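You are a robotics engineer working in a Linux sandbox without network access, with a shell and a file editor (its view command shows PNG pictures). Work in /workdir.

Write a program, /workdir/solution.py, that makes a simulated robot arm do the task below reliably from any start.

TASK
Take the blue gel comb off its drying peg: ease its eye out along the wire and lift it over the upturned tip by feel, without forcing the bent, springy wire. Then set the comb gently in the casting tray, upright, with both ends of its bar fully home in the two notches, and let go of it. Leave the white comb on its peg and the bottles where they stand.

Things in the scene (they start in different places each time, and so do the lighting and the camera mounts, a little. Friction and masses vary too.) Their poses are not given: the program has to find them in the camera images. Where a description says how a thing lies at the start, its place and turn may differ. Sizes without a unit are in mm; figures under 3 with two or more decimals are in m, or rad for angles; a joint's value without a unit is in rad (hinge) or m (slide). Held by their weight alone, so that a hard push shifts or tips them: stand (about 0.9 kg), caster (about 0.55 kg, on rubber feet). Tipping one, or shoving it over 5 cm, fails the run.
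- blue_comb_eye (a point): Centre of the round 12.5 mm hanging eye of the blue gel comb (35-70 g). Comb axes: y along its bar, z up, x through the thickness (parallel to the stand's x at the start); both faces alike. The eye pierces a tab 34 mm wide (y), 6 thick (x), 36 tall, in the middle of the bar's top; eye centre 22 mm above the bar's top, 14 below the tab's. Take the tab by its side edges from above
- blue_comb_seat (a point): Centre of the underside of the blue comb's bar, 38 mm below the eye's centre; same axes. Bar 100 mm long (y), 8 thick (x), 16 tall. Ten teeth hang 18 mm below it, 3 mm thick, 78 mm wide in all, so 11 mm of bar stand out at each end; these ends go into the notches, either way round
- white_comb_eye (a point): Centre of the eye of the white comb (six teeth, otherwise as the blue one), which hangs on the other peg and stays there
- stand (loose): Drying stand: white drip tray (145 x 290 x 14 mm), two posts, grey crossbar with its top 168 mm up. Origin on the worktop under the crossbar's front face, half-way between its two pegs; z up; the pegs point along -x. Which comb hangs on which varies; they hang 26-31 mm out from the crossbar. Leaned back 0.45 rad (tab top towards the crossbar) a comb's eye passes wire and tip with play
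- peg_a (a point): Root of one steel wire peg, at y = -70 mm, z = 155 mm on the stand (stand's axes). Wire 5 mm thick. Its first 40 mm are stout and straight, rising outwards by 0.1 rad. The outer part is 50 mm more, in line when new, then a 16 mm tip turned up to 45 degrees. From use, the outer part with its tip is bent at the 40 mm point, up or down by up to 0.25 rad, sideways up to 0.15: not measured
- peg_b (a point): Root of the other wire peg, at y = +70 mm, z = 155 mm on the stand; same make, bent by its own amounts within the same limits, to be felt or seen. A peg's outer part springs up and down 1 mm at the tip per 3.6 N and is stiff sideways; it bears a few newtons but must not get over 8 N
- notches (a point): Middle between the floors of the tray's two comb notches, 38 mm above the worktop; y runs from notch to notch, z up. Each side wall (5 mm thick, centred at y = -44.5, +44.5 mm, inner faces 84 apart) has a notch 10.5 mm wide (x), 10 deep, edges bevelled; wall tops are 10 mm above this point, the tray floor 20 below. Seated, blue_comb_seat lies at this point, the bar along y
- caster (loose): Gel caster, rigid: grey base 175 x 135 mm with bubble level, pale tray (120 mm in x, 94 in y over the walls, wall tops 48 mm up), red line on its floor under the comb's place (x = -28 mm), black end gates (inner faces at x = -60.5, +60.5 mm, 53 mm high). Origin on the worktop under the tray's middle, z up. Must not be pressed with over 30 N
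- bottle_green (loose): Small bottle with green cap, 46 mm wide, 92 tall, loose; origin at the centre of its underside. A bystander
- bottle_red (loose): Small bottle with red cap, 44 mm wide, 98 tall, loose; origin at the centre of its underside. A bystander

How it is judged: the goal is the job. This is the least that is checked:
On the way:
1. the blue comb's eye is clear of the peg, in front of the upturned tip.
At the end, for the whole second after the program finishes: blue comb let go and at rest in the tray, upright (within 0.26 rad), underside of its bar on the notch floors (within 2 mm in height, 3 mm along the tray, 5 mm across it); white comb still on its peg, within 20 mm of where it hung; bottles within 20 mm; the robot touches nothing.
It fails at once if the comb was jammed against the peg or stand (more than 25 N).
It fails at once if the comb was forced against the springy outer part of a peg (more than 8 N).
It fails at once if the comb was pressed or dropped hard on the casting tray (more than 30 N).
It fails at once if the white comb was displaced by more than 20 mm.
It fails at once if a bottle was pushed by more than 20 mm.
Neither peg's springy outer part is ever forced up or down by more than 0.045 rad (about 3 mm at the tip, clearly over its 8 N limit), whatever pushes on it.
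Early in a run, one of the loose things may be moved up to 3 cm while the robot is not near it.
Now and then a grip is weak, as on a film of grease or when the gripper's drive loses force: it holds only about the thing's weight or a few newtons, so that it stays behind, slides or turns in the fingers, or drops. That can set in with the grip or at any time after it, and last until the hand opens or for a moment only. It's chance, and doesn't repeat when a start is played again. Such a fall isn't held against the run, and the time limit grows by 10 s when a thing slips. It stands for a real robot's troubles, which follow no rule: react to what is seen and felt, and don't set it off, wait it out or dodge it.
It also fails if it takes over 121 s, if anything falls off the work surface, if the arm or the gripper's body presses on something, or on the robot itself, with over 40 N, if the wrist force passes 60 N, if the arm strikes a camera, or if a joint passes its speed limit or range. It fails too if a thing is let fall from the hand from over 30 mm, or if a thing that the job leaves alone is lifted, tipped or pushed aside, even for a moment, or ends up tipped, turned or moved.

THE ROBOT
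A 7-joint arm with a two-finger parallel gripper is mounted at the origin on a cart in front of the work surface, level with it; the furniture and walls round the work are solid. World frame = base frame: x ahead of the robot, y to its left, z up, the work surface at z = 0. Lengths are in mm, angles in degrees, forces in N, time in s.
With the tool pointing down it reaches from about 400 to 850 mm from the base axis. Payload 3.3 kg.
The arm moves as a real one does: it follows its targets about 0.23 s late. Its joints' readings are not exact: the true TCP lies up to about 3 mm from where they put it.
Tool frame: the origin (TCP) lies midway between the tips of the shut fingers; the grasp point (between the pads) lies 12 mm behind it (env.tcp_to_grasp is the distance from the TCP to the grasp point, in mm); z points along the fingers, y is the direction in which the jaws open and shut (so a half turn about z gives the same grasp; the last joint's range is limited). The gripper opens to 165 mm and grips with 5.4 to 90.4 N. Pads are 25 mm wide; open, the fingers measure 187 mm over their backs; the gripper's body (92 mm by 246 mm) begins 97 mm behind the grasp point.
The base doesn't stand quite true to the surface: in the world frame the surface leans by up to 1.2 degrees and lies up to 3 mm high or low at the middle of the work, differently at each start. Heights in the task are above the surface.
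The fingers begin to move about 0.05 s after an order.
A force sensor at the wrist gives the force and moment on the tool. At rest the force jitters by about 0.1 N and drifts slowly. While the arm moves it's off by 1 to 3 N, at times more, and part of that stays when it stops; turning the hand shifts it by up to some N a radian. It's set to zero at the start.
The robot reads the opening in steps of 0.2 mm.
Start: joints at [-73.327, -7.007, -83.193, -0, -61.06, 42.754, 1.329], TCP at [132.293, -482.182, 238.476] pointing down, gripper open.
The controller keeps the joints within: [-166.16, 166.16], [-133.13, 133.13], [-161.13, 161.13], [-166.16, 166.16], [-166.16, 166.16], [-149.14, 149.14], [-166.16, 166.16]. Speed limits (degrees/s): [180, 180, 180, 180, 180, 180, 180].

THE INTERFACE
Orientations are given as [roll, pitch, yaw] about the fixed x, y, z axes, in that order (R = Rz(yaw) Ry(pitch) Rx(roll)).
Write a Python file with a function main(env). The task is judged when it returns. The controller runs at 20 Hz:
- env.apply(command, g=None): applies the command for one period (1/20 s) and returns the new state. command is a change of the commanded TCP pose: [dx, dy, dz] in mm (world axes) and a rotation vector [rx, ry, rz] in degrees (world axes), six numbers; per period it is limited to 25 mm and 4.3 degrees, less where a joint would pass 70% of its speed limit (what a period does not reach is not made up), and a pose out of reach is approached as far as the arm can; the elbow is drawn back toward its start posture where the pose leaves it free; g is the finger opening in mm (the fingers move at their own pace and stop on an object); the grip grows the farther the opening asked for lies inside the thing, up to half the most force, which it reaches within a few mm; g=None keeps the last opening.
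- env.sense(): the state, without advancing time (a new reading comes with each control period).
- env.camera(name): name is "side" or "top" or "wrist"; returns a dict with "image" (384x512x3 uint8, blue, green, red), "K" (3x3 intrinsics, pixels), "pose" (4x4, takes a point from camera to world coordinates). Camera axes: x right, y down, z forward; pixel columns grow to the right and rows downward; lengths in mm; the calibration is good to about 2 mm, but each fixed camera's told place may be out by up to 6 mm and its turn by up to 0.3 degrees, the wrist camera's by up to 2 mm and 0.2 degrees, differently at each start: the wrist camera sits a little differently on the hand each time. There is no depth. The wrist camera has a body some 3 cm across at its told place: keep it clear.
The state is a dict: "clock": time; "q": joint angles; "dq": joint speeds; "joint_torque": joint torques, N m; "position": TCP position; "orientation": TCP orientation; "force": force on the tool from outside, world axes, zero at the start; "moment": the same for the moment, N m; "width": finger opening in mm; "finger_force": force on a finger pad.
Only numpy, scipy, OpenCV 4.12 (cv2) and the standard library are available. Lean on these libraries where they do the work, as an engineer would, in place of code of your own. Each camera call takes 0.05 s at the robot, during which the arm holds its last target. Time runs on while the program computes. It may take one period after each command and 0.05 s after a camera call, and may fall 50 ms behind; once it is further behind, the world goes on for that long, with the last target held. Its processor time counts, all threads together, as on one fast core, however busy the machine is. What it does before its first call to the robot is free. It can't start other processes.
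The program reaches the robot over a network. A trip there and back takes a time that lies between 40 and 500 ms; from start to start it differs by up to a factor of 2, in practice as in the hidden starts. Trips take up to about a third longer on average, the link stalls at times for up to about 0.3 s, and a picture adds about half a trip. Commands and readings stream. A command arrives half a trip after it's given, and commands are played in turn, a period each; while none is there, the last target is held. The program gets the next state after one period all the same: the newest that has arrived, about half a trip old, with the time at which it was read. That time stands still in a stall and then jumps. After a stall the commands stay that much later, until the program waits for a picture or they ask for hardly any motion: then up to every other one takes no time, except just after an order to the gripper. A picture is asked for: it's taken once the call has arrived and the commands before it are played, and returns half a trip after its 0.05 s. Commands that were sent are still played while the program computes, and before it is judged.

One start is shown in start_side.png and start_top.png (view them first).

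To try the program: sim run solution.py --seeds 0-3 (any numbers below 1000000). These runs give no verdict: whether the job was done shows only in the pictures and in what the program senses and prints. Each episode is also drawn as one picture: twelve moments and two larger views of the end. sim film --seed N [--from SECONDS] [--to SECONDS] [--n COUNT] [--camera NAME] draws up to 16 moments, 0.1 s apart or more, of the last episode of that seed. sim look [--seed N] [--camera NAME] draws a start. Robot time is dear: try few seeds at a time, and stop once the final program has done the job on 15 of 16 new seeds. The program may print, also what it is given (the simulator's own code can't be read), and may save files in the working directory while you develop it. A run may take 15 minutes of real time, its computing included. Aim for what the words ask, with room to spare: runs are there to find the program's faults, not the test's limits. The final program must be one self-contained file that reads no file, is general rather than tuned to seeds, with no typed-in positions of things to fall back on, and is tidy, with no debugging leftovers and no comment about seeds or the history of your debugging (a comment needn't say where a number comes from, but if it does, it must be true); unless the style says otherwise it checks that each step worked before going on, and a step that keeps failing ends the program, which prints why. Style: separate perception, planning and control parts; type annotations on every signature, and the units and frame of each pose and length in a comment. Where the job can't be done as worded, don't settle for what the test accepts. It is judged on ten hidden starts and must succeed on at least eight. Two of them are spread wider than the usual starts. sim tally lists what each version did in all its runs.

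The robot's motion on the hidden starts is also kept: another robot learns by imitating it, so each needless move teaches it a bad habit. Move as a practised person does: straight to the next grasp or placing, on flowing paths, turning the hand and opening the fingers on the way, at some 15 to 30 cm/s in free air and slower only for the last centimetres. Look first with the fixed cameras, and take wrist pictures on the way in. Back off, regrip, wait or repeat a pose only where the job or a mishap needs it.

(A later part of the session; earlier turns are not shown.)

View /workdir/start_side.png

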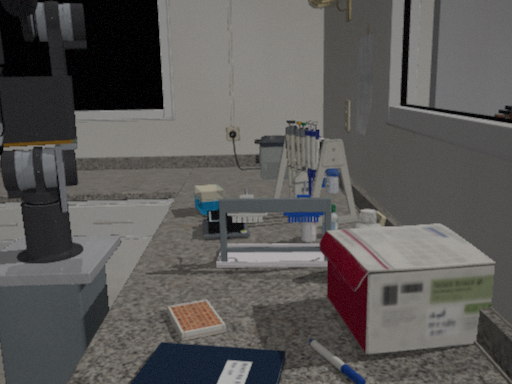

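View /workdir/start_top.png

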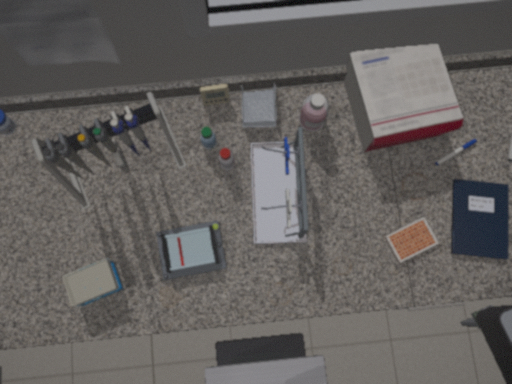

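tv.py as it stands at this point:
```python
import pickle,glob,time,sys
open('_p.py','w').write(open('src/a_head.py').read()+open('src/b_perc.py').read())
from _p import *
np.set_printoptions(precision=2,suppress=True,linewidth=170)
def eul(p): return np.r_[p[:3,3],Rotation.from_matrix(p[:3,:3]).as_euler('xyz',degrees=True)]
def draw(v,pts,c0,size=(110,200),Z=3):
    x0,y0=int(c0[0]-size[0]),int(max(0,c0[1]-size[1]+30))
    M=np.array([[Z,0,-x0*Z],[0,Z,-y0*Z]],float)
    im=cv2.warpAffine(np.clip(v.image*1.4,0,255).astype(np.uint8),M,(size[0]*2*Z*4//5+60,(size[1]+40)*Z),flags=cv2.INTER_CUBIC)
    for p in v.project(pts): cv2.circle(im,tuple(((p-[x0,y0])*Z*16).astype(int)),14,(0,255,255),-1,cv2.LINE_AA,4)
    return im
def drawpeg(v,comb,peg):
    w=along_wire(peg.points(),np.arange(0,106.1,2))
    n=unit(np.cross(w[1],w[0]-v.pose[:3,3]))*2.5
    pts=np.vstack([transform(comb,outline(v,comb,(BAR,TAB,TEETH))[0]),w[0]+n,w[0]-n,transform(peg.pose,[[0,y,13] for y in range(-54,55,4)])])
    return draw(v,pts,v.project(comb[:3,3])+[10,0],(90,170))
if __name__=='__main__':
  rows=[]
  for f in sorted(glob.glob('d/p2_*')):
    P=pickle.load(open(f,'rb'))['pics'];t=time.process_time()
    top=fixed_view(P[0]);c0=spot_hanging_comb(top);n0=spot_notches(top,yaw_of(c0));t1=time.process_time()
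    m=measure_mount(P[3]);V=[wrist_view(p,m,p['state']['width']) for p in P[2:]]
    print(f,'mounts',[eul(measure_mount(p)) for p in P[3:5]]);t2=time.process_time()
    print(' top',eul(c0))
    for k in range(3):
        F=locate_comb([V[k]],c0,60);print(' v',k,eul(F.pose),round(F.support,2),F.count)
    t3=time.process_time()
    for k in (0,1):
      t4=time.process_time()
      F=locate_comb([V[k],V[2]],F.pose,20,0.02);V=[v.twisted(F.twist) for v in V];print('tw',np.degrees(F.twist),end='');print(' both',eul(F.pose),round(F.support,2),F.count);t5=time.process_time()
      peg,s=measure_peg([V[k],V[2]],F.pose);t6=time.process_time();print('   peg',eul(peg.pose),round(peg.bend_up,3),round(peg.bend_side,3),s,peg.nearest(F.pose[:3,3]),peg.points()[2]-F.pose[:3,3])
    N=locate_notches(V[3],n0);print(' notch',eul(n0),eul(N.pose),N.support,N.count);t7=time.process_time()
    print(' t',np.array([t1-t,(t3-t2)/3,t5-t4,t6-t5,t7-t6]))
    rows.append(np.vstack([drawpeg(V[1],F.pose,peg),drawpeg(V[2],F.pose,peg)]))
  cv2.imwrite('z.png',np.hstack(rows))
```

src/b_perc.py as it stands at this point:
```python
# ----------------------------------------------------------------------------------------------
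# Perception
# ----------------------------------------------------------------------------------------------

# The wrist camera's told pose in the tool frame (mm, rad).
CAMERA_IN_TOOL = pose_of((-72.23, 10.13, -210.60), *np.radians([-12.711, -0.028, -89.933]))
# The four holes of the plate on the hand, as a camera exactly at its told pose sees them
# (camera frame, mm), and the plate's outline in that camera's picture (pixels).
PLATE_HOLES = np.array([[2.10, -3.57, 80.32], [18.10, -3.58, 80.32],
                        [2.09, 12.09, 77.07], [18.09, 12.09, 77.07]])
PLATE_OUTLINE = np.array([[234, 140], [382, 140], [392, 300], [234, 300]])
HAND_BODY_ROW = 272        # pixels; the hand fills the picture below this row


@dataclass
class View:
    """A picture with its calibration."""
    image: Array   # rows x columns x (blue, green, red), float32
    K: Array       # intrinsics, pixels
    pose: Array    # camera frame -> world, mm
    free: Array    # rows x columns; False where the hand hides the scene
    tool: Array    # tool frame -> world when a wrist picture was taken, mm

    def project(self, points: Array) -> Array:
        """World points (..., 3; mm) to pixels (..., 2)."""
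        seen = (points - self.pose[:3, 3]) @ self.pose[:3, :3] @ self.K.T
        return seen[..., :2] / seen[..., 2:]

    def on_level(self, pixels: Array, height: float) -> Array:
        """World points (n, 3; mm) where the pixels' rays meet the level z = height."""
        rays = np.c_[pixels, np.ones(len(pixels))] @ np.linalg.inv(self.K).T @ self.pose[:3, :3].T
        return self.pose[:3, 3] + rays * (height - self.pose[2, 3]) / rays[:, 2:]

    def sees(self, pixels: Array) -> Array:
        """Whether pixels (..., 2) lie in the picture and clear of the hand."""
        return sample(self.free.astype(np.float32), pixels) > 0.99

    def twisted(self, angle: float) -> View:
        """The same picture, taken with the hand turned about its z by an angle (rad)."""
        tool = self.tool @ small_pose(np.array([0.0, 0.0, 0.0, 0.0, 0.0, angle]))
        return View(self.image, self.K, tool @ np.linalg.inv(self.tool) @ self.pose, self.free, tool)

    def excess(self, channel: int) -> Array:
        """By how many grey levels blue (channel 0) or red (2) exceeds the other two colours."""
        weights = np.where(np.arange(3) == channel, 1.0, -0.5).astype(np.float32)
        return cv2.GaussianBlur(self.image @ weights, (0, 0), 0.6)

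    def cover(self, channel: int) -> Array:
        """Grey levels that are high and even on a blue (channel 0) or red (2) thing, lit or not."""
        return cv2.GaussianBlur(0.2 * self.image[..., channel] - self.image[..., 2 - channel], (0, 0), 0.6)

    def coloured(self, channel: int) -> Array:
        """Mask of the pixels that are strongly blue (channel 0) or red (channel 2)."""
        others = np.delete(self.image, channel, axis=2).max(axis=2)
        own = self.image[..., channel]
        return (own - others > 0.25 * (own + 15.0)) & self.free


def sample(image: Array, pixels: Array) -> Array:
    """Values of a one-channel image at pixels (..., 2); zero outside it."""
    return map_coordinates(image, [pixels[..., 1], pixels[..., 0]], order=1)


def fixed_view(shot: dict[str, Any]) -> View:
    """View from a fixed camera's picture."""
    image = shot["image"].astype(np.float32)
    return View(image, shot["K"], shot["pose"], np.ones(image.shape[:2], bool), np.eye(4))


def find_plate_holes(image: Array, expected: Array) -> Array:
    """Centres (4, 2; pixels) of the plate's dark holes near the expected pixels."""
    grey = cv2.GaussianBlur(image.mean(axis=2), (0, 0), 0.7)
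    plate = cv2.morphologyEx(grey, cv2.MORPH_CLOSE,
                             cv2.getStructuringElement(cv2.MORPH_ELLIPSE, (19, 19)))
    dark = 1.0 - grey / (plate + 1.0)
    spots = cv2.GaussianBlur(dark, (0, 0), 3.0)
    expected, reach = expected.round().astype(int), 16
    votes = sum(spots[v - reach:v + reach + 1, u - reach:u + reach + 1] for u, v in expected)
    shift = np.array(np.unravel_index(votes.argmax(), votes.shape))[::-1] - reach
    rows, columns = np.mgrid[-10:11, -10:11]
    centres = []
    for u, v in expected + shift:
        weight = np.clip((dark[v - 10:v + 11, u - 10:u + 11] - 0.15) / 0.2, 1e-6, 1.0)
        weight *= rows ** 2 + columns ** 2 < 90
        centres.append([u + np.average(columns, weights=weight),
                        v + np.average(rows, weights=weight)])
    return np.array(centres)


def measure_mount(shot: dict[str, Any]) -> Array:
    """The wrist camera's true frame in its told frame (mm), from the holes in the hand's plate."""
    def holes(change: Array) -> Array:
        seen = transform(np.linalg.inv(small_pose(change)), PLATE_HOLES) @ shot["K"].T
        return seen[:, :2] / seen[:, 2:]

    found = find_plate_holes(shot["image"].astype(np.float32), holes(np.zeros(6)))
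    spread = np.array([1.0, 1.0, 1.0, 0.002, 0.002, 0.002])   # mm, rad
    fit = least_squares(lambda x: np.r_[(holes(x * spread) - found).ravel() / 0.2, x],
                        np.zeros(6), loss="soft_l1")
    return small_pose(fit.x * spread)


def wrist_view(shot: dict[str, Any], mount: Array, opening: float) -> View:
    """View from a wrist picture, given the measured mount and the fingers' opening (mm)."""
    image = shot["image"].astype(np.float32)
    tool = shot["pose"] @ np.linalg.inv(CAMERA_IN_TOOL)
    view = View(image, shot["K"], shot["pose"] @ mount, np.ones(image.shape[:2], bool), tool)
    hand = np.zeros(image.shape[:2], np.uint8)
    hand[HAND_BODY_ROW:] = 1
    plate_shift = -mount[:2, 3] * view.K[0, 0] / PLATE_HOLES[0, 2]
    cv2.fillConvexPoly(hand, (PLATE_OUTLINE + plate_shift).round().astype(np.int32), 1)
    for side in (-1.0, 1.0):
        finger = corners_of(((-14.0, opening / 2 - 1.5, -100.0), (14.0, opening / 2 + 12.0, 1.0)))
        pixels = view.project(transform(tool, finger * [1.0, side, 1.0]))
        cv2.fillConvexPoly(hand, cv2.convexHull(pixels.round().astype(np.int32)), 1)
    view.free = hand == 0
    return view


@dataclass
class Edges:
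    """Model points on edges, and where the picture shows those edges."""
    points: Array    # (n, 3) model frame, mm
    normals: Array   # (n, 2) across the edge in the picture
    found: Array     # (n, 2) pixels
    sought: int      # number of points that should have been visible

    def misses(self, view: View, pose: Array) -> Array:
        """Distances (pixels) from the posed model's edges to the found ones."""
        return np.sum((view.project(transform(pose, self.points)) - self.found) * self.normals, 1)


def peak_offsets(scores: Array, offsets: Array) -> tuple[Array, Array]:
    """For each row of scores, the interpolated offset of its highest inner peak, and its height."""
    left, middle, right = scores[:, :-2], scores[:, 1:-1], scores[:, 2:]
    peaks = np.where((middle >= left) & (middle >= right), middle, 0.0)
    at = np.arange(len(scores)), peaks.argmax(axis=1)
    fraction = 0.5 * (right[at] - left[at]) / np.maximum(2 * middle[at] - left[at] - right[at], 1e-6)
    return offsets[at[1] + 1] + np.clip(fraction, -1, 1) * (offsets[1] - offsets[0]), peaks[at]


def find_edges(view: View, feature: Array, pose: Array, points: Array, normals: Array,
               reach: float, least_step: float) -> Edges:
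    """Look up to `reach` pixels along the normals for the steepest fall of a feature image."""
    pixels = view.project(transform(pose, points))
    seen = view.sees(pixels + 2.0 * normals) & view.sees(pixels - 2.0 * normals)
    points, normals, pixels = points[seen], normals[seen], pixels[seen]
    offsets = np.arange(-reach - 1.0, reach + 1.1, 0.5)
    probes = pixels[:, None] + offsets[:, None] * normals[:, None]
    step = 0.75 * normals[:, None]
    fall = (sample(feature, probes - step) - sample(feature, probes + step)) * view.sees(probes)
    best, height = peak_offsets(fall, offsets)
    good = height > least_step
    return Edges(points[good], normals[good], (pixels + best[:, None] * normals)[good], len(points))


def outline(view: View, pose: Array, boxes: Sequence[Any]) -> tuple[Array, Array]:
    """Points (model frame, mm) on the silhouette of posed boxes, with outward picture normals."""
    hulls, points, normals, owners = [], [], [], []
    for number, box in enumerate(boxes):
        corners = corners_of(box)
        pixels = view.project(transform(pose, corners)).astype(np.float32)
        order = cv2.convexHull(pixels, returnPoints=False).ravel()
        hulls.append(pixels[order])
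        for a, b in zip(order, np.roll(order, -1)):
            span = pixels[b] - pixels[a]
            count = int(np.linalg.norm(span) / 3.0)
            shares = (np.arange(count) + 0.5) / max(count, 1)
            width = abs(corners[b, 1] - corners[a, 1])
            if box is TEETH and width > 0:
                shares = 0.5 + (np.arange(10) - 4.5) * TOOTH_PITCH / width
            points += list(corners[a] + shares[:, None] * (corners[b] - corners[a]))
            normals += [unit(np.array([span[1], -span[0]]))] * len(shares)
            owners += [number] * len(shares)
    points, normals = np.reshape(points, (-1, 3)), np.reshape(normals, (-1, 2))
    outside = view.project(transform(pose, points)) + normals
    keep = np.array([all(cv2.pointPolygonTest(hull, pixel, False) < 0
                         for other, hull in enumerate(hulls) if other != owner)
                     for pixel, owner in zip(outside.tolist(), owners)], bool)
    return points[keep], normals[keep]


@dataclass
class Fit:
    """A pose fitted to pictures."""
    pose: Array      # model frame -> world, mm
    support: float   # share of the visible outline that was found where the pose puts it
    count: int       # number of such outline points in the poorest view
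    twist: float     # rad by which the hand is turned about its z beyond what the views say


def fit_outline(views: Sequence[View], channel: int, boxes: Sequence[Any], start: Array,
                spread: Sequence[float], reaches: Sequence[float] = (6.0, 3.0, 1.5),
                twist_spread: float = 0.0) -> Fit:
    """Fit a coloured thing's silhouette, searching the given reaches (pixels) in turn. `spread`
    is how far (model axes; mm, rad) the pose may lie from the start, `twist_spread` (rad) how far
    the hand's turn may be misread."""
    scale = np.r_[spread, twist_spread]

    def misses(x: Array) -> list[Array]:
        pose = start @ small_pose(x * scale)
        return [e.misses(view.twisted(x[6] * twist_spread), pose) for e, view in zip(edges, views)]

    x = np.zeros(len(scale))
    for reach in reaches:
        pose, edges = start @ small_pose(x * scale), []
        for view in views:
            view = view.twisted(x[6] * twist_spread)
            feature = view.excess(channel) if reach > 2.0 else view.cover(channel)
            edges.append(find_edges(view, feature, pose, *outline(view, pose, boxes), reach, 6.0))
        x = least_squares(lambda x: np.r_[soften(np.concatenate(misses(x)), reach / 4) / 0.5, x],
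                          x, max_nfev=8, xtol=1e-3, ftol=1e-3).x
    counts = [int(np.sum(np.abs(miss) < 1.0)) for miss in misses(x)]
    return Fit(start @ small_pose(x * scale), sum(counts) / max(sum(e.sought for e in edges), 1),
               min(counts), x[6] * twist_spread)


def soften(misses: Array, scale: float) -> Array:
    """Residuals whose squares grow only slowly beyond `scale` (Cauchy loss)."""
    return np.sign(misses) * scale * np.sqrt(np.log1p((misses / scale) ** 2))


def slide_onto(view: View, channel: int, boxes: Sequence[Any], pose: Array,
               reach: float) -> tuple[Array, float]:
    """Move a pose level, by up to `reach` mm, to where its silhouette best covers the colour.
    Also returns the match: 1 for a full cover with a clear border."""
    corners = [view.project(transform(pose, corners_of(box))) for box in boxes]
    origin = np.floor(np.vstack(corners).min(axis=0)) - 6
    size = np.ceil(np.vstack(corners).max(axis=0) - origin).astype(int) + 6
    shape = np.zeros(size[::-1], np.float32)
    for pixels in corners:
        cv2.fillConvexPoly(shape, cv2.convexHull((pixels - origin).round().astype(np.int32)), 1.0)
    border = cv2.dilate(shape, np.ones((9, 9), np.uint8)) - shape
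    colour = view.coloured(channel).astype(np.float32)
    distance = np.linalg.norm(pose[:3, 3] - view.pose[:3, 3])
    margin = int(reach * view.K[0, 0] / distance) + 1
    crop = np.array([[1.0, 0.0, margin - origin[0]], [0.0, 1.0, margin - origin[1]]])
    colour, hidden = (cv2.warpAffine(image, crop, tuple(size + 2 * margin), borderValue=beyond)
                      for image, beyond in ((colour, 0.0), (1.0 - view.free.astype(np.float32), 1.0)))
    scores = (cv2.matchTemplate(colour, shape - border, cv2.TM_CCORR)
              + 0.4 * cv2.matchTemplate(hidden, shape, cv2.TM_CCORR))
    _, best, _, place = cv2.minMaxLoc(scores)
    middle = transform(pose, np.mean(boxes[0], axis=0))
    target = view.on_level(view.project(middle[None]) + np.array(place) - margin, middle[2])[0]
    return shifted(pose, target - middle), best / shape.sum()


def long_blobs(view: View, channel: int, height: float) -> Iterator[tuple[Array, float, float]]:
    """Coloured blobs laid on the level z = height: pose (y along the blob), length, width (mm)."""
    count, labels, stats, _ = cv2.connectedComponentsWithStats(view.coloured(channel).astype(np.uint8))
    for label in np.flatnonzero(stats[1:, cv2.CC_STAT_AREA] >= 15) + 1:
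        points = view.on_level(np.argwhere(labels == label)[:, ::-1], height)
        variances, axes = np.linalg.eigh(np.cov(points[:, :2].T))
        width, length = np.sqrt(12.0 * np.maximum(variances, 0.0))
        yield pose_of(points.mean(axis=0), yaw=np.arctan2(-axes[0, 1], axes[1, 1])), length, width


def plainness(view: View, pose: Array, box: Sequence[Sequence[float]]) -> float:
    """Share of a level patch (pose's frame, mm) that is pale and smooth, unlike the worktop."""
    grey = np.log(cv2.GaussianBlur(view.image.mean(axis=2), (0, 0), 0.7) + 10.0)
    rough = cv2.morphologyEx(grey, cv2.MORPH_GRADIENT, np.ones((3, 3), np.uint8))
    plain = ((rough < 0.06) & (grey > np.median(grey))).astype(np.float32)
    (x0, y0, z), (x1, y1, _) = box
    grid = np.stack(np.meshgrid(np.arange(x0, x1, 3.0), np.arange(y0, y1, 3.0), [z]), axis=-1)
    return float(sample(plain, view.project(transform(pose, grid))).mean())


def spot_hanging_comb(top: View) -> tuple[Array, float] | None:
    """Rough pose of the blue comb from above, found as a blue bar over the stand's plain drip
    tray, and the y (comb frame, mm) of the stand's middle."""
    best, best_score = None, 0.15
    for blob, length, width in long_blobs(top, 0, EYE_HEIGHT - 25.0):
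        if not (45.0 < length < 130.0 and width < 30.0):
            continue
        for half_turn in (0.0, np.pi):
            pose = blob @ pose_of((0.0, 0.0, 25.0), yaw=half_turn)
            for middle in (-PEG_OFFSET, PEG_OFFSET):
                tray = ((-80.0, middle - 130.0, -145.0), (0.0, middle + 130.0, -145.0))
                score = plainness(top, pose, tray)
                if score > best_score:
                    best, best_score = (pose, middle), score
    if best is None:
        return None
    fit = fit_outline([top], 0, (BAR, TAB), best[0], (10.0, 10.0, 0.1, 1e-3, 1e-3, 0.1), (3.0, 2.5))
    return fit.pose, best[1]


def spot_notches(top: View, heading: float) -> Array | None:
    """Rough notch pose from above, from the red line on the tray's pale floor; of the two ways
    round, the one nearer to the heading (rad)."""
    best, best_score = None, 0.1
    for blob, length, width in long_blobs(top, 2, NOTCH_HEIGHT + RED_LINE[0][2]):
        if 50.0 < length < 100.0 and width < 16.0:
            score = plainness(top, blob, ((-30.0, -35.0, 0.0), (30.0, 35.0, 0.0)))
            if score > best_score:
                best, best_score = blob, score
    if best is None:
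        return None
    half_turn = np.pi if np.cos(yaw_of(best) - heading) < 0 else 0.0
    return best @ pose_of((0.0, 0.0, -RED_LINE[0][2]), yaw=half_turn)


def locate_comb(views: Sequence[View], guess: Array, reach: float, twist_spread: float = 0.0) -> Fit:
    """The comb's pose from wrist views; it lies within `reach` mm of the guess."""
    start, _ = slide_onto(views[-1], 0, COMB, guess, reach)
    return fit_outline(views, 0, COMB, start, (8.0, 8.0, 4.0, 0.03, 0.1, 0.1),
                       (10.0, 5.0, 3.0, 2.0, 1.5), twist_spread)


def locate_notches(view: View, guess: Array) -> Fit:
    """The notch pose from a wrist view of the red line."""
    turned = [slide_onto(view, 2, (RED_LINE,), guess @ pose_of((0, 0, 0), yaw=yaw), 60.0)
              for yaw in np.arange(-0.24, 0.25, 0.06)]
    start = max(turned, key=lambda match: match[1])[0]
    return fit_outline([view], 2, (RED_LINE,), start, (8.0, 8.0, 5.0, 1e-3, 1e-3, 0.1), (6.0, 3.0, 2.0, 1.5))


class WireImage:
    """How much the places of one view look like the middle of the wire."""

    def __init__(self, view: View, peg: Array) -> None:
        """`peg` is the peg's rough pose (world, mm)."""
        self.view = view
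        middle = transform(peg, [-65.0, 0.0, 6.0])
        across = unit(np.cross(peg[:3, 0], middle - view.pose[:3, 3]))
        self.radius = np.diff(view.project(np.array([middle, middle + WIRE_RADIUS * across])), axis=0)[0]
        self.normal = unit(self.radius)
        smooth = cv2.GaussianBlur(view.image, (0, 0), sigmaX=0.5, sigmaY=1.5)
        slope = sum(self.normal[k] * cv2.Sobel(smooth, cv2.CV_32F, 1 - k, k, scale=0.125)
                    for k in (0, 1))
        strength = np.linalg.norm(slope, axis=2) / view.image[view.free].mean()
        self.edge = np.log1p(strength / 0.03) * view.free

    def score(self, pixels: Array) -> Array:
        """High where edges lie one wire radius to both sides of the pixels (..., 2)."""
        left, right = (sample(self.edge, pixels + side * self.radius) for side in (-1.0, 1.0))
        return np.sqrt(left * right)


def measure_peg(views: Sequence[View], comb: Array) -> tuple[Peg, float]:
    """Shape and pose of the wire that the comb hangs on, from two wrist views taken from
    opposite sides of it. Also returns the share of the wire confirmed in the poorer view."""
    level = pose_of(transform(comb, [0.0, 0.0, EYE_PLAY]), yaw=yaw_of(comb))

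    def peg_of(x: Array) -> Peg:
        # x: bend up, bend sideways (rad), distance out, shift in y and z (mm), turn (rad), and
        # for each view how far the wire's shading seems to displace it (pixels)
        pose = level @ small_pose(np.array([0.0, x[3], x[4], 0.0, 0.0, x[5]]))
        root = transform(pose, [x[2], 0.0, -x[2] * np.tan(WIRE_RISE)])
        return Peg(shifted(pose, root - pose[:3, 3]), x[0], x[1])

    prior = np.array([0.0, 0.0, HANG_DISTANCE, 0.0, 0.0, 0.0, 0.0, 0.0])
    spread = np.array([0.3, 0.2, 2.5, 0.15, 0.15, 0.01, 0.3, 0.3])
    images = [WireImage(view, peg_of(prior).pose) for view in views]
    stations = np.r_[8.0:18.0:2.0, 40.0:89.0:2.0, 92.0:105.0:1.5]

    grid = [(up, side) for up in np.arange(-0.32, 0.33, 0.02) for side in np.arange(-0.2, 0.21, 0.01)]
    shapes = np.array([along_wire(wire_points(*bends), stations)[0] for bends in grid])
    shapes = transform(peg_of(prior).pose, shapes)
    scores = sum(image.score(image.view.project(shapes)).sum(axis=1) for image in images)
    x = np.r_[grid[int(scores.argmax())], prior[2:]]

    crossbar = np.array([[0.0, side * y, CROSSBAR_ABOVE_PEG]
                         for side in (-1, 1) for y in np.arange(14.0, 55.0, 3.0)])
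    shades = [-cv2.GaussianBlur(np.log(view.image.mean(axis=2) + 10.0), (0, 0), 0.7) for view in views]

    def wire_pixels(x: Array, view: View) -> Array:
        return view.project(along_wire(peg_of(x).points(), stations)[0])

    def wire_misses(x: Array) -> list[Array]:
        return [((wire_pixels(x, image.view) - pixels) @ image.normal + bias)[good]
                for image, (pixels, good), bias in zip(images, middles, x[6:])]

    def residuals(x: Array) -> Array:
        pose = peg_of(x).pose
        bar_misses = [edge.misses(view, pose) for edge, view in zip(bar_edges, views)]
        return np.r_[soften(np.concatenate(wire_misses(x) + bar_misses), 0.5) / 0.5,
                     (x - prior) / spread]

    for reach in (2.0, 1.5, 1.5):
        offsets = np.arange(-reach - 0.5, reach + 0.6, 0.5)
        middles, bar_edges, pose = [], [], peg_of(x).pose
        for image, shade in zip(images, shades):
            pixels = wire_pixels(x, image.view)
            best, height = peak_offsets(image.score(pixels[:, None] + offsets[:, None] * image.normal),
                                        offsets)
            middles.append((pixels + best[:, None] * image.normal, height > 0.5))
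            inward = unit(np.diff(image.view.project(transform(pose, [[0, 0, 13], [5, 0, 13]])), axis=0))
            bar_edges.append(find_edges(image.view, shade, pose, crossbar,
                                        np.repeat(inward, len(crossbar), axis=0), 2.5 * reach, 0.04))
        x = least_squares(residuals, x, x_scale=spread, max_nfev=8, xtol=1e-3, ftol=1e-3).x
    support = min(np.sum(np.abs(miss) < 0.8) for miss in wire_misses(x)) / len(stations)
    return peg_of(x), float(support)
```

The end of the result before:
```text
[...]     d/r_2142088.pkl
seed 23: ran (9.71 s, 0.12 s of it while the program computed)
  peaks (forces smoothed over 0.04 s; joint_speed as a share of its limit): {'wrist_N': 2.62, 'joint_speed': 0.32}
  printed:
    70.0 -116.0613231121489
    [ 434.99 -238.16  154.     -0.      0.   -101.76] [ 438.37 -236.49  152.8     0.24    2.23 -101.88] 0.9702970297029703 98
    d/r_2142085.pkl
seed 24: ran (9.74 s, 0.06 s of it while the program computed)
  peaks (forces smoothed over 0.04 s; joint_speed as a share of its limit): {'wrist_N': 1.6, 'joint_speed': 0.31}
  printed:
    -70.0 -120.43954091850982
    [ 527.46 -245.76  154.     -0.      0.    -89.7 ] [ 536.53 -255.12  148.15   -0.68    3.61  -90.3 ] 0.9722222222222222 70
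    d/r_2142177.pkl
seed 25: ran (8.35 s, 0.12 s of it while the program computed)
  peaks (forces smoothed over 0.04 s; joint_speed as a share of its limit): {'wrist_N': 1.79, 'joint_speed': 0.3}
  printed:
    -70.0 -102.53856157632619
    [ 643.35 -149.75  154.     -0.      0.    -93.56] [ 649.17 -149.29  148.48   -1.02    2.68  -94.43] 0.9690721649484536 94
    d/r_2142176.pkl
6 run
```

```bash
cd /workdir; mkdir -p d/w; mv d/r_* d/w/; cat > tw.py <<'E'
from tv import *
rows=[];E=[]
for f in sorted(glob.glob('d/w/r_*'))+['d/exp1.pkl']+sorted(glob.glob('d/p2_*')):
    P=pickle.load(open(f,'rb'))['pics'];c0,_=spot_hanging_comb(fixed_view(P[0]));P=[p for p in P if p['name']=='wrist']
    pairs=[(0,1),(2,1)]
    if 'p2_' in f: P=[P[0],P[2],P[1]]
    if 'exp1' in f: pairs=[(0,1),(0,1)]
    m=measure_mount(P[0]);V=[wrist_view(p,m,p['state']['width']) for p in P]
    F=locate_comb([V[0]],c0,60);F=locate_comb(V[:2],F.pose,20,.02);V=[v.twisted(F.twist) for v in V];o=[];K=[]
    for a,b in pairs:
        G=locate_comb([V[a],V[b]],F.pose,10);peg,s=measure_peg([V[a],V[b]],G.pose);k=transform(np.linalg.inv(pose_of(G.pose[:3,3],yaw=yaw_of(F.pose))),peg.points()[2]);K.append(k)
        o.append('%.3f %.3f d%.1f s%.2f %s'%(peg.bend_up,peg.bend_side,peg.nearest(G.pose[:3,3]+UP*3.75)[0],s,k))
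        if len(o)==1: rows.append(np.vstack([drawpeg(V[a],G.pose,peg)[:540,100:400],drawpeg(V[b],G.pose,peg)[:600,100:400]]))
    E.append(K[0]-K[1]);print(f[-11:-4],'tw %.2f sup %.2f %d'%(np.degrees(F.twist),F.support,F.count),*o,sep=' | ')
print(np.sqrt(np.mean(np.square(E),0)))
cv2.imwrite('z.png',np.hstack(rows[:8]));cv2.imwrite('z2.png',np.hstack(rows[8:]))
E
python3 tw.py
```

View /workdir/z.png

View /workdir/z2.png

```text
2141774 | tw -0.41 sup 0.82 64 | 0.133 0.131 d29.4 s0.90 [-58.7    6.86  16.48] | 0.120 0.143 d30.0 s0.79 [-58.17   6.97  15.75]
2141904 | tw -0.67 sup 0.86 83 | 0.078 0.061 d31.6 s0.90 [-57.39   3.3   13.55] | 0.096 0.068 d32.0 s0.77 [-56.92   3.52  14.34]
2141912 | tw -0.90 sup 0.82 84 | -0.041 0.138 d30.2 s0.72 [-59.12   6.86   7.89] | -0.007 0.144 d29.8 s0.72 [-59.48   7.41   9.5 ]
2142072 | tw -0.83 sup 0.91 76 | -0.228 -0.137 d31.8 s0.87 [-57.21  -6.4   -1.62] | -0.223 -0.148 d32.0 s0.62 [-57.12  -6.47  -1.54]
2142079 | tw -0.76 sup 0.82 59 | 0.231 0.129 d26.0 s0.77 [-60.69   6.63  21.52] | 0.219 0.127 d26.2 s0.77 [-60.77   6.5   20.85]
2142085 | tw -0.75 sup 0.90 70 | 0.075 0.079 d28.0 s0.95 [-61.08   3.7   13.8 ] | 0.073 0.081 d28.0 s0.85 [-61.09   3.65  13.63]
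2142088 | tw -0.72 sup 0.91 53 | -0.010 -0.103 d31.4 s0.92 [-58.04  -5.36   9.27] | -0.021 -0.105 d31.6 s0.77 [-57.83  -5.39   8.61]
2142176 | tw -0.60 sup 0.83 67 | -0.123 -0.078 d30.0 s0.67 [-59.87  -3.57   3.71] | -0.145 -0.079 d30.0 s0.77 [-59.75  -3.87   2.52]
2142177 | tw -0.72 sup 0.88 60 | 0.076 0.129 d27.2 s0.72 [-61.54   6.63  13.87] | 0.072 0.120 d27.2 s0.69 [-61.6    6.44  13.62]
d/exp1 | tw -0.61 sup 0.95 82 | 0.200 0.081 d31.6 s0.56 [-55.93   3.69  19.43] | 0.200 0.081 d31.6 s0.56 [-55.93   3.69  19.43]
2132045 | tw -0.67 sup 0.89 80 | 0.230 -0.062 d27.6 s0.77 [-59.46  -2.93  21.31] | 0.242 -0.058 d27.6 s0.74 [-59.25  -2.76  21.87]
2132297 | tw -0.75 sup 0.92 60 | -0.078 -0.094 d29.0 s0.97 [-60.65  -4.72   6.05] | -0.073 -0.092 d29.0 s0.82 [-60.67  -4.66   6.29]
2132464 | tw -0.67 sup 0.94 90 | 0.080 0.058 d31.6 s0.62 [-57.47   2.75  13.64] | 0.113 0.067 d31.6 s0.59 [-57.12   3.1   15.22]
2132657 | tw -0.85 sup 0.91 80 | -0.027 0.055 d29.4 s1.00 [-60.35   2.37   8.61] | -0.027 0.053 d29.4 s1.00 [-60.42   2.36   8.6 ]
2132823 | tw -0.48 sup 0.88 80 | -0.177 0.126 d26.8 s0.85 [-62.55   5.98   1.35] | -0.120 0.123 d27.2 s0.46 [-62.31   6.29   4.08]
[0.25 0.22 1.05]
```

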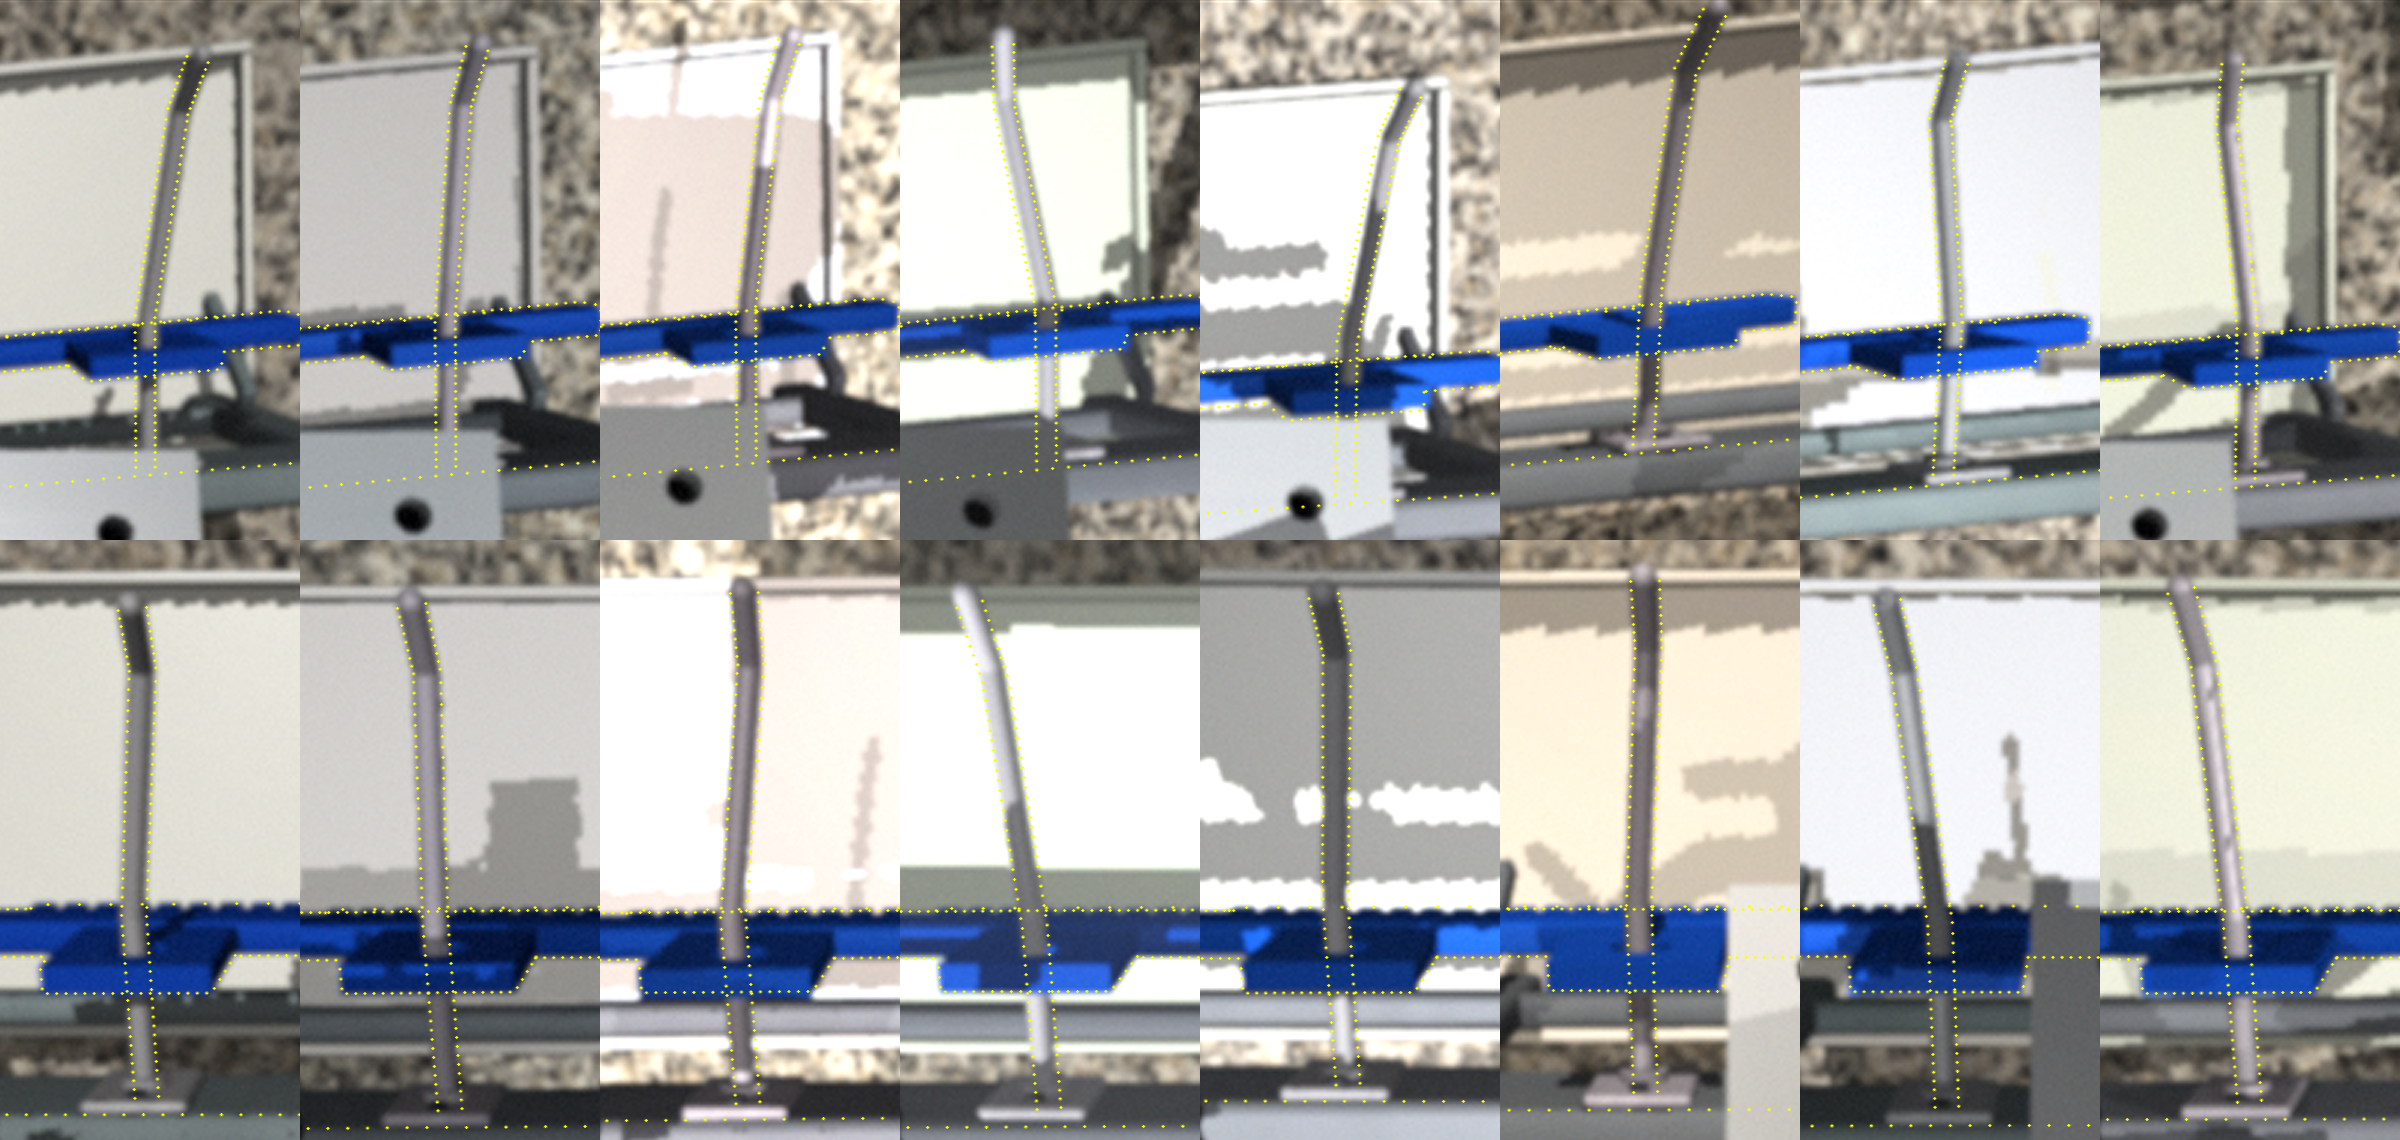

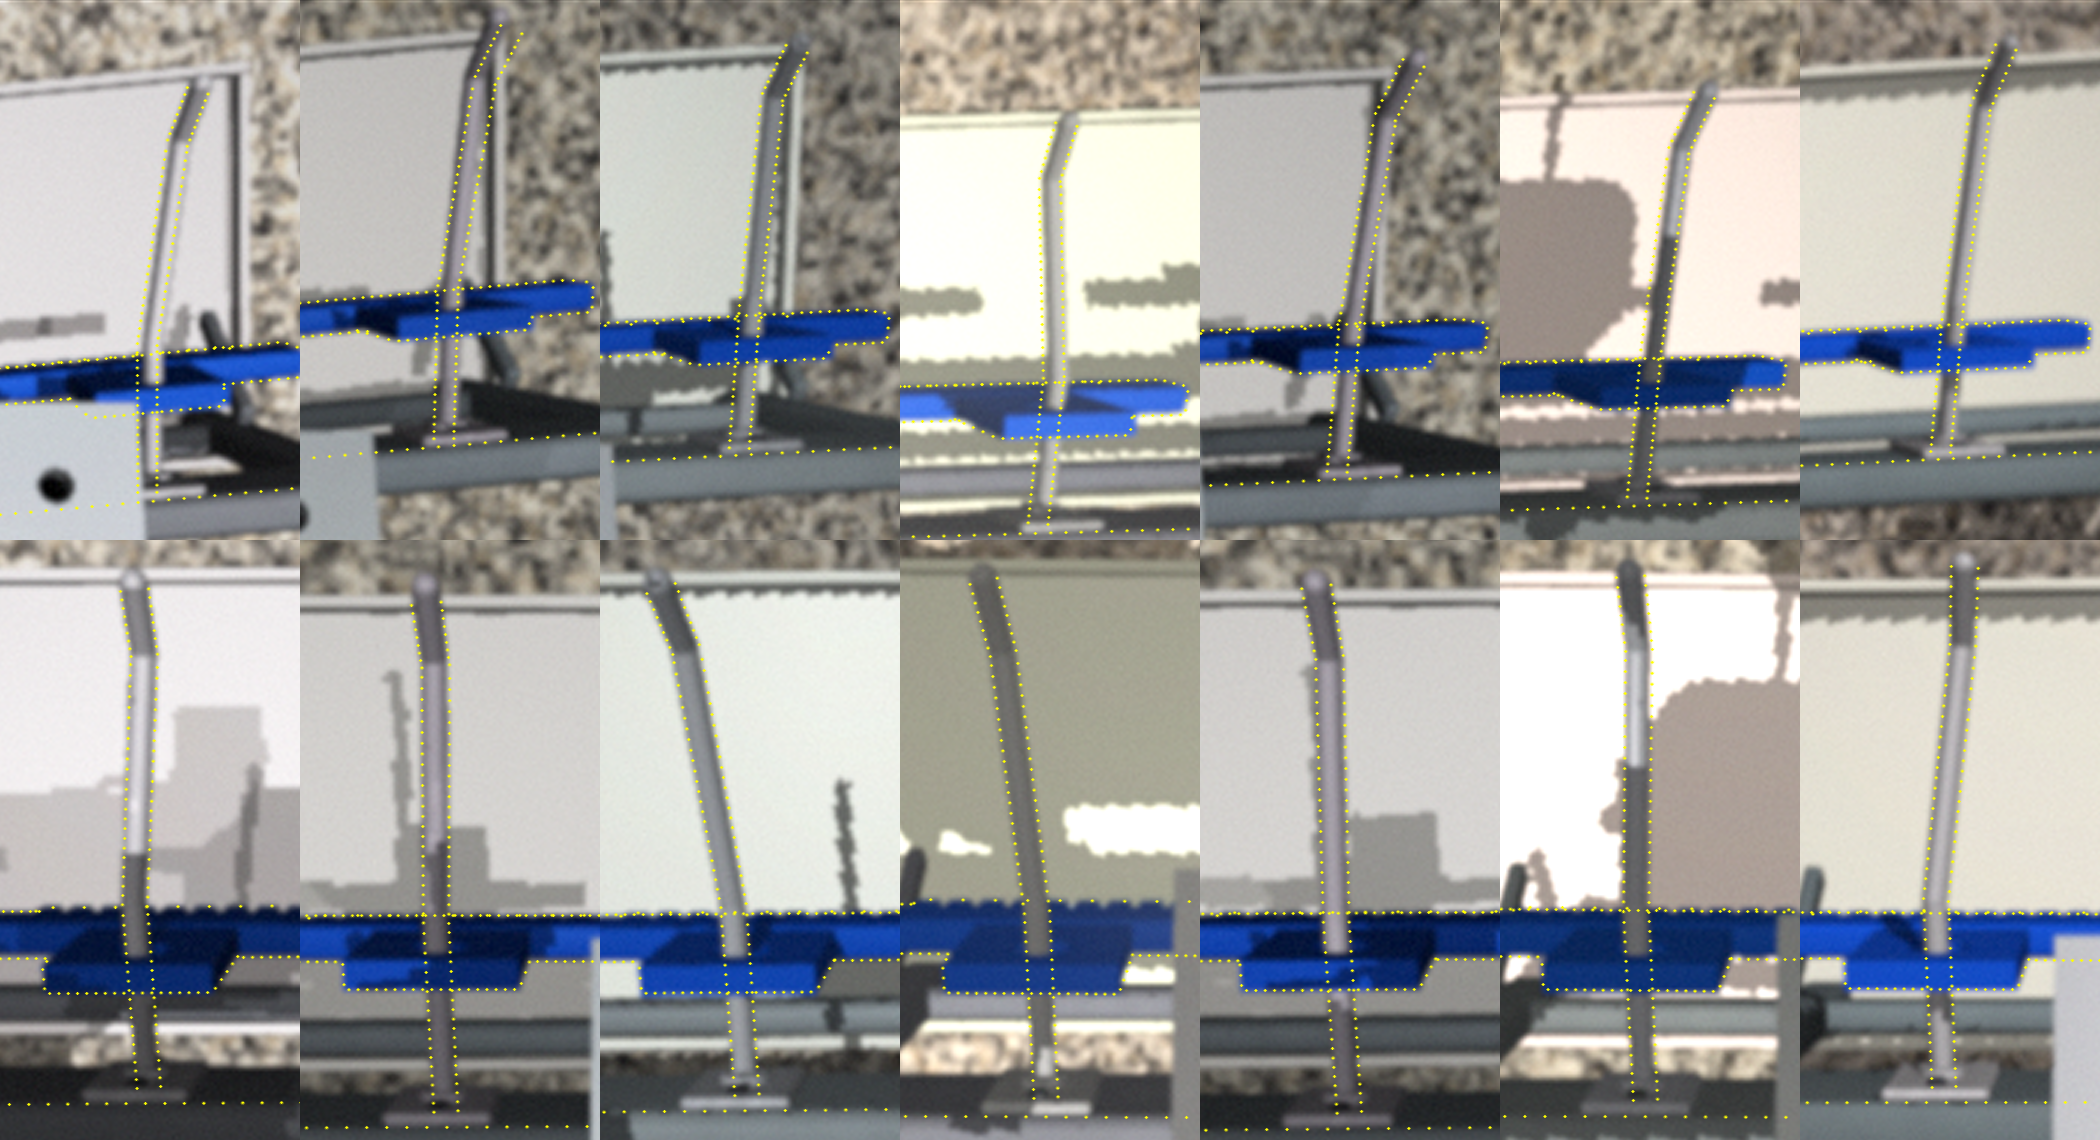

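```bash
cd /workdir; cp src/b_perc.py b_old.py; python3 - <<'E'
s=open('src/b_perc.py').read()
a=s.index('class WireImage:');b=s.index('def measure_peg')
s=s[:a]+'''class WireImage:
    """How much the places of one view look like the middle of the wire: a smoothly shaded strip
    of the wire's width, with something plain on either side of it."""

    STEP = 0.25   # pixels between the samples across the wire

    def __init__(self, view: View, peg: Array) -> None:
        """`peg` is the peg's rough pose (world, mm)."""
        self.view = view
        middle = transform(peg, [-70.0, 0.0, 7.0])
        across = unit(np.cross(peg[:3, 0], middle - view.pose[:3, 3]))
        centre, side = view.project(np.array([middle, middle + WIRE_RADIUS * across]))
        self.normal, radius = unit(side - centre), np.linalg.norm(side - centre)
        # A patch of the picture, resampled so that its rows run across the wire.
        axes = np.c_[self.normal * self.STEP, [-self.normal[1], self.normal[0]]]
        self.to_patch = np.linalg.inv(axes)
        self.origin = centre - axes @ [240.0, 130.0]
        patch, free = (cv2.warpAffine(image, np.c_[axes, self.origin], (480, 260),
                                      flags=cv2.INTER_CUBIC | cv2.WARP_INVERSE_MAP)
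                       for image in (view.image, view.free.astype(np.float32)))
        patch = cv2.GaussianBlur(patch, (1, 0), sigmaX=0.0, sigmaY=1.0)

        half = int((radius + MARG) / self.STEP)
        place = np.arange(-half, half + 1) * self.STEP / radius
        inside = np.abs(place) < 1.0
        shapes = np.array([place <= -1.0, place >= 1.0, inside, inside * place,
                           np.sqrt(inside * (1.0 - place ** 2))], float)
        shapes = gaussian_filter1d(shapes, PSF / self.STEP, axis=1, mode="nearest")

        def unexplained(basis: Array) -> Array:
            left = cv2.boxFilter(patch.astype(float) ** 2, -1, (len(place), 1), normalize=False)
            for kernel in np.linalg.qr(basis.T)[0].T:
                left -= cv2.filter2D(patch, cv2.CV_64F, kernel[None]) ** 2
            return left.mean(axis=2) / len(place) + EPS

        visible = cv2.erode(free, np.ones((3, len(place)), np.uint8)) > 0.9
        self.likeness = np.log(unexplained(np.array([place ** 0, place])) / unexplained(shapes)) * visible

    def score(self, pixels: Array) -> Array:
        """The likeness at pixels (..., 2): about 0 where there is no wire, above 1 on it."""
        return sample(self.likeness, (pixels - self.origin) @ self.to_patch.T)


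'''+s[b:]
s=s.replace("HAND_BODY_ROW =","import os\nMARG,PSF,EPS=eval(os.environ.get('PP','3,0.9,1.0'))\nHAND_BODY_ROW =")
s=s.replace("patch = cv2.GaussianBlur(patch, (1, 0), sigmaX=0.0, sigmaY=1.0)","patch = gaussian_filter1d(patch, 1.0, axis=0)")
open('src/b_perc.py','w').write(s)
E
python3 tw.py; for p in 3,0.7,1 3,1.1,1 3,1.3,1 2,0.9,1 4,1.1,1 3,1.1,4; do echo $p; PP=$p python3 tw.py | awk -F'|' '/\|/{split($3,a," ");printf "%s/%s ",a[1],a[4];next}{print}'; done
```

```text
2141774 | tw -0.41 sup 0.82 64 | 0.132 0.133 d29.4 s0.97 [-58.64   6.82  16.45] | 0.120 0.143 d30.0 s0.79 [-58.18   6.94  15.75]
2141904 | tw -0.67 sup 0.86 83 | 0.075 0.061 d31.6 s0.90 [-57.43   3.32  13.42] | 0.083 0.066 d32.0 s0.77 [-57.05   3.47  13.72]
2141912 | tw -0.90 sup 0.82 84 | -0.192 0.109 d30.4 s0.54 [-59.11   5.07   0.22] | -0.319 0.081 d29.8 s0.46 [-58.86   3.93  -6.04]
2142072 | tw -0.83 sup 0.91 76 | -0.231 -0.138 d31.8 s0.90 [-57.19  -6.46  -1.76] | -0.227 -0.147 d32.0 s0.74 [-57.12  -6.44  -1.73]
2142079 | tw -0.76 sup 0.82 59 | 0.234 0.130 d26.0 s0.85 [-60.65   6.69  21.66] | 0.218 0.127 d26.2 s0.72 [-60.78   6.49  20.81]
2142085 | tw -0.75 sup 0.90 70 | 0.072 0.079 d28.0 s0.92 [-61.11   3.73  13.64] | 0.068 0.081 d28.0 s0.79 [-61.13   3.68  13.39]
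2142088 | tw -0.72 sup 0.91 53 | -0.021 -0.103 d31.4 s0.97 [-58.1   -5.36   8.77] | -0.022 -0.105 d31.6 s0.77 [-57.83  -5.36   8.56]
2142176 | tw -0.60 sup 0.83 67 | -0.125 -0.081 d29.8 s0.69 [-59.91  -3.56   3.63] | -0.142 -0.079 d30.0 s0.77 [-59.75  -3.8    2.69]
2142177 | tw -0.72 sup 0.88 60 | -0.075 0.097 d27.2 s0.62 [-62.42   4.88   6.29] | 0.058 0.119 d27.2 s0.77 [-61.74   6.36  12.94]
d/exp1 | tw -0.61 sup 0.95 82 | 0.037 0.054 d31.6 s0.67 [-57.77   2.38  11.43] | 0.037 0.054 d31.6 s0.67 [-57.77   2.38  11.43]
2132045 | tw -0.67 sup 0.89 80 | 0.019 -0.113 d27.6 s0.54 [-61.57  -5.56  11.09] | 0.110 -0.092 d27.8 s0.54 [-60.9   -4.61  15.41]
2132297 | tw -0.75 sup 0.92 60 | -0.088 -0.095 d29.0 s1.00 [-60.66  -4.77   5.57] | -0.077 -0.092 d29.0 s0.82 [-60.67  -4.67   6.12]
2132464 | tw -0.67 sup 0.94 90 | 0.027 0.053 d31.6 s0.77 [-57.87   2.22  10.94] | 0.025 0.053 d31.6 s0.69 [-57.89   2.27  10.89]
2132657 | tw -0.85 sup 0.91 80 | -0.027 0.055 d29.4 s0.92 [-60.36   2.35   8.62] | -0.026 0.053 d29.4 s0.92 [-60.42   2.35   8.66]
2132823 | tw -0.48 sup 0.88 80 | -0.166 0.127 d26.8 s0.74 [-62.57   6.08   1.91] | -0.113 0.125 d27.2 s0.59 [-62.25   6.25   4.32]
[0.32 0.55 2.71]
3,0.7,1
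0.131/s0.95 0.073/s0.90 -0.195/s0.62 -0.230/s0.90 0.232/s0.85 0.071/s0.92 -0.022/s0.97 -0.124/s0.64 -0.071/s0.64 0.063/s0.69 0.036/s0.33 -0.089/s0.97 0.025/s0.74 -0.028/s0.87 -0.169/s0.77 [0.31 0.51 2.52]
3,1.1,1
0.133/s0.97 0.076/s0.90 -0.141/s0.72 -0.230/s0.87 0.198/s0.38 0.072/s0.92 -0.020/s0.97 -0.164/s0.74 -0.025/s0.67 0.049/s0.79 0.017/s0.62 -0.087/s0.97 0.030/s0.72 -0.027/s0.95 -0.166/s0.77 [0.32 0.56 2.86]
3,1.3,1
0.135/s0.97 0.078/s0.87 -0.036/s0.87 -0.227/s0.87 0.049/s0.31 0.073/s0.92 -0.021/s0.97 -0.164/s0.82 -0.023/s0.67 0.051/s0.87 0.030/s0.56 -0.086/s0.97 0.030/s0.74 -0.026/s0.97 -0.205/s0.85 [0.65 1.03 4.73]
2,0.9,1
4,1.1,1
0.132/s0.97 0.081/s0.85 -0.036/s0.87 -0.231/s0.87 0.234/s0.74 0.072/s0.92 -0.020/s0.95 -0.122/s0.67 -0.025/s0.62 -0.033/s0.59 0.095/s0.62 -0.086/s0.97 0.048/s0.59 -0.027/s0.85 -0.166/s0.77 [0.26 0.31 1.44]
3,1.1,4
0.133/s0.97 0.077/s0.87 -0.185/s0.49 -0.230/s0.87 0.235/s0.82 0.072/s0.92 -0.021/s0.97 -0.161/s0.74 -0.023/s0.67 0.067/s0.67 0.032/s0.41 -0.087/s0.97 0.028/s0.74 -0.026/s0.95 -0.163/s0.72 [0.29 0.46 2.35]
Traceback (most recent call last):
  File "/workdir/tw.py", line 11, in <module>
    G=locate_comb([V[a],V[b]],F.pose,10);peg,s=measure_peg([V[a],V[b]],G.pose);k=transform(np.linalg.inv(pose_of(G.pose[:3,3],yaw=yaw_of(F.pose))),peg.points()[2]);K.append(k)
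                                               ~~~~~~~~~~~^^^^^^^^^^^^^^^^^^^^
  File "/workdir/_p.py", line 520, in measure_peg
    images = [WireImage(view, peg_of(prior).pose) for view in views]
              ~~~~~~~~~^^^^^^^^^^^^^^^^^^^^^^^^^^
  File "/workdir/_p.py", line 499, in __init__
    self.likeness = np.log(unexplained(np.array([place ** 0, place])) / unexplained(shapes)) * visible
                           ~~~~~~~~~~~^^^^^^^^^^^^^^^^^^^^^^^^^^^^^^^
  File "/workdir/_p.py", line 495, in unexplained
    left -= cv2.filter2D(patch, cv2.CV_64F, kernel[None]) ** 2
            ~~~~~~~~~~~~^^^^^^^^^^^^^^^^^^^^^^^^^^^^^^^^^
cv2.error: OpenCV(4.12.0) /io/opencv/modules/imgproc/src/filter.simd.hpp:3250: error: (-213:The function/feature is not implemented) Unsupported combination of source format (=21), and destination format (=22) in function 'getLinearFilter'
```

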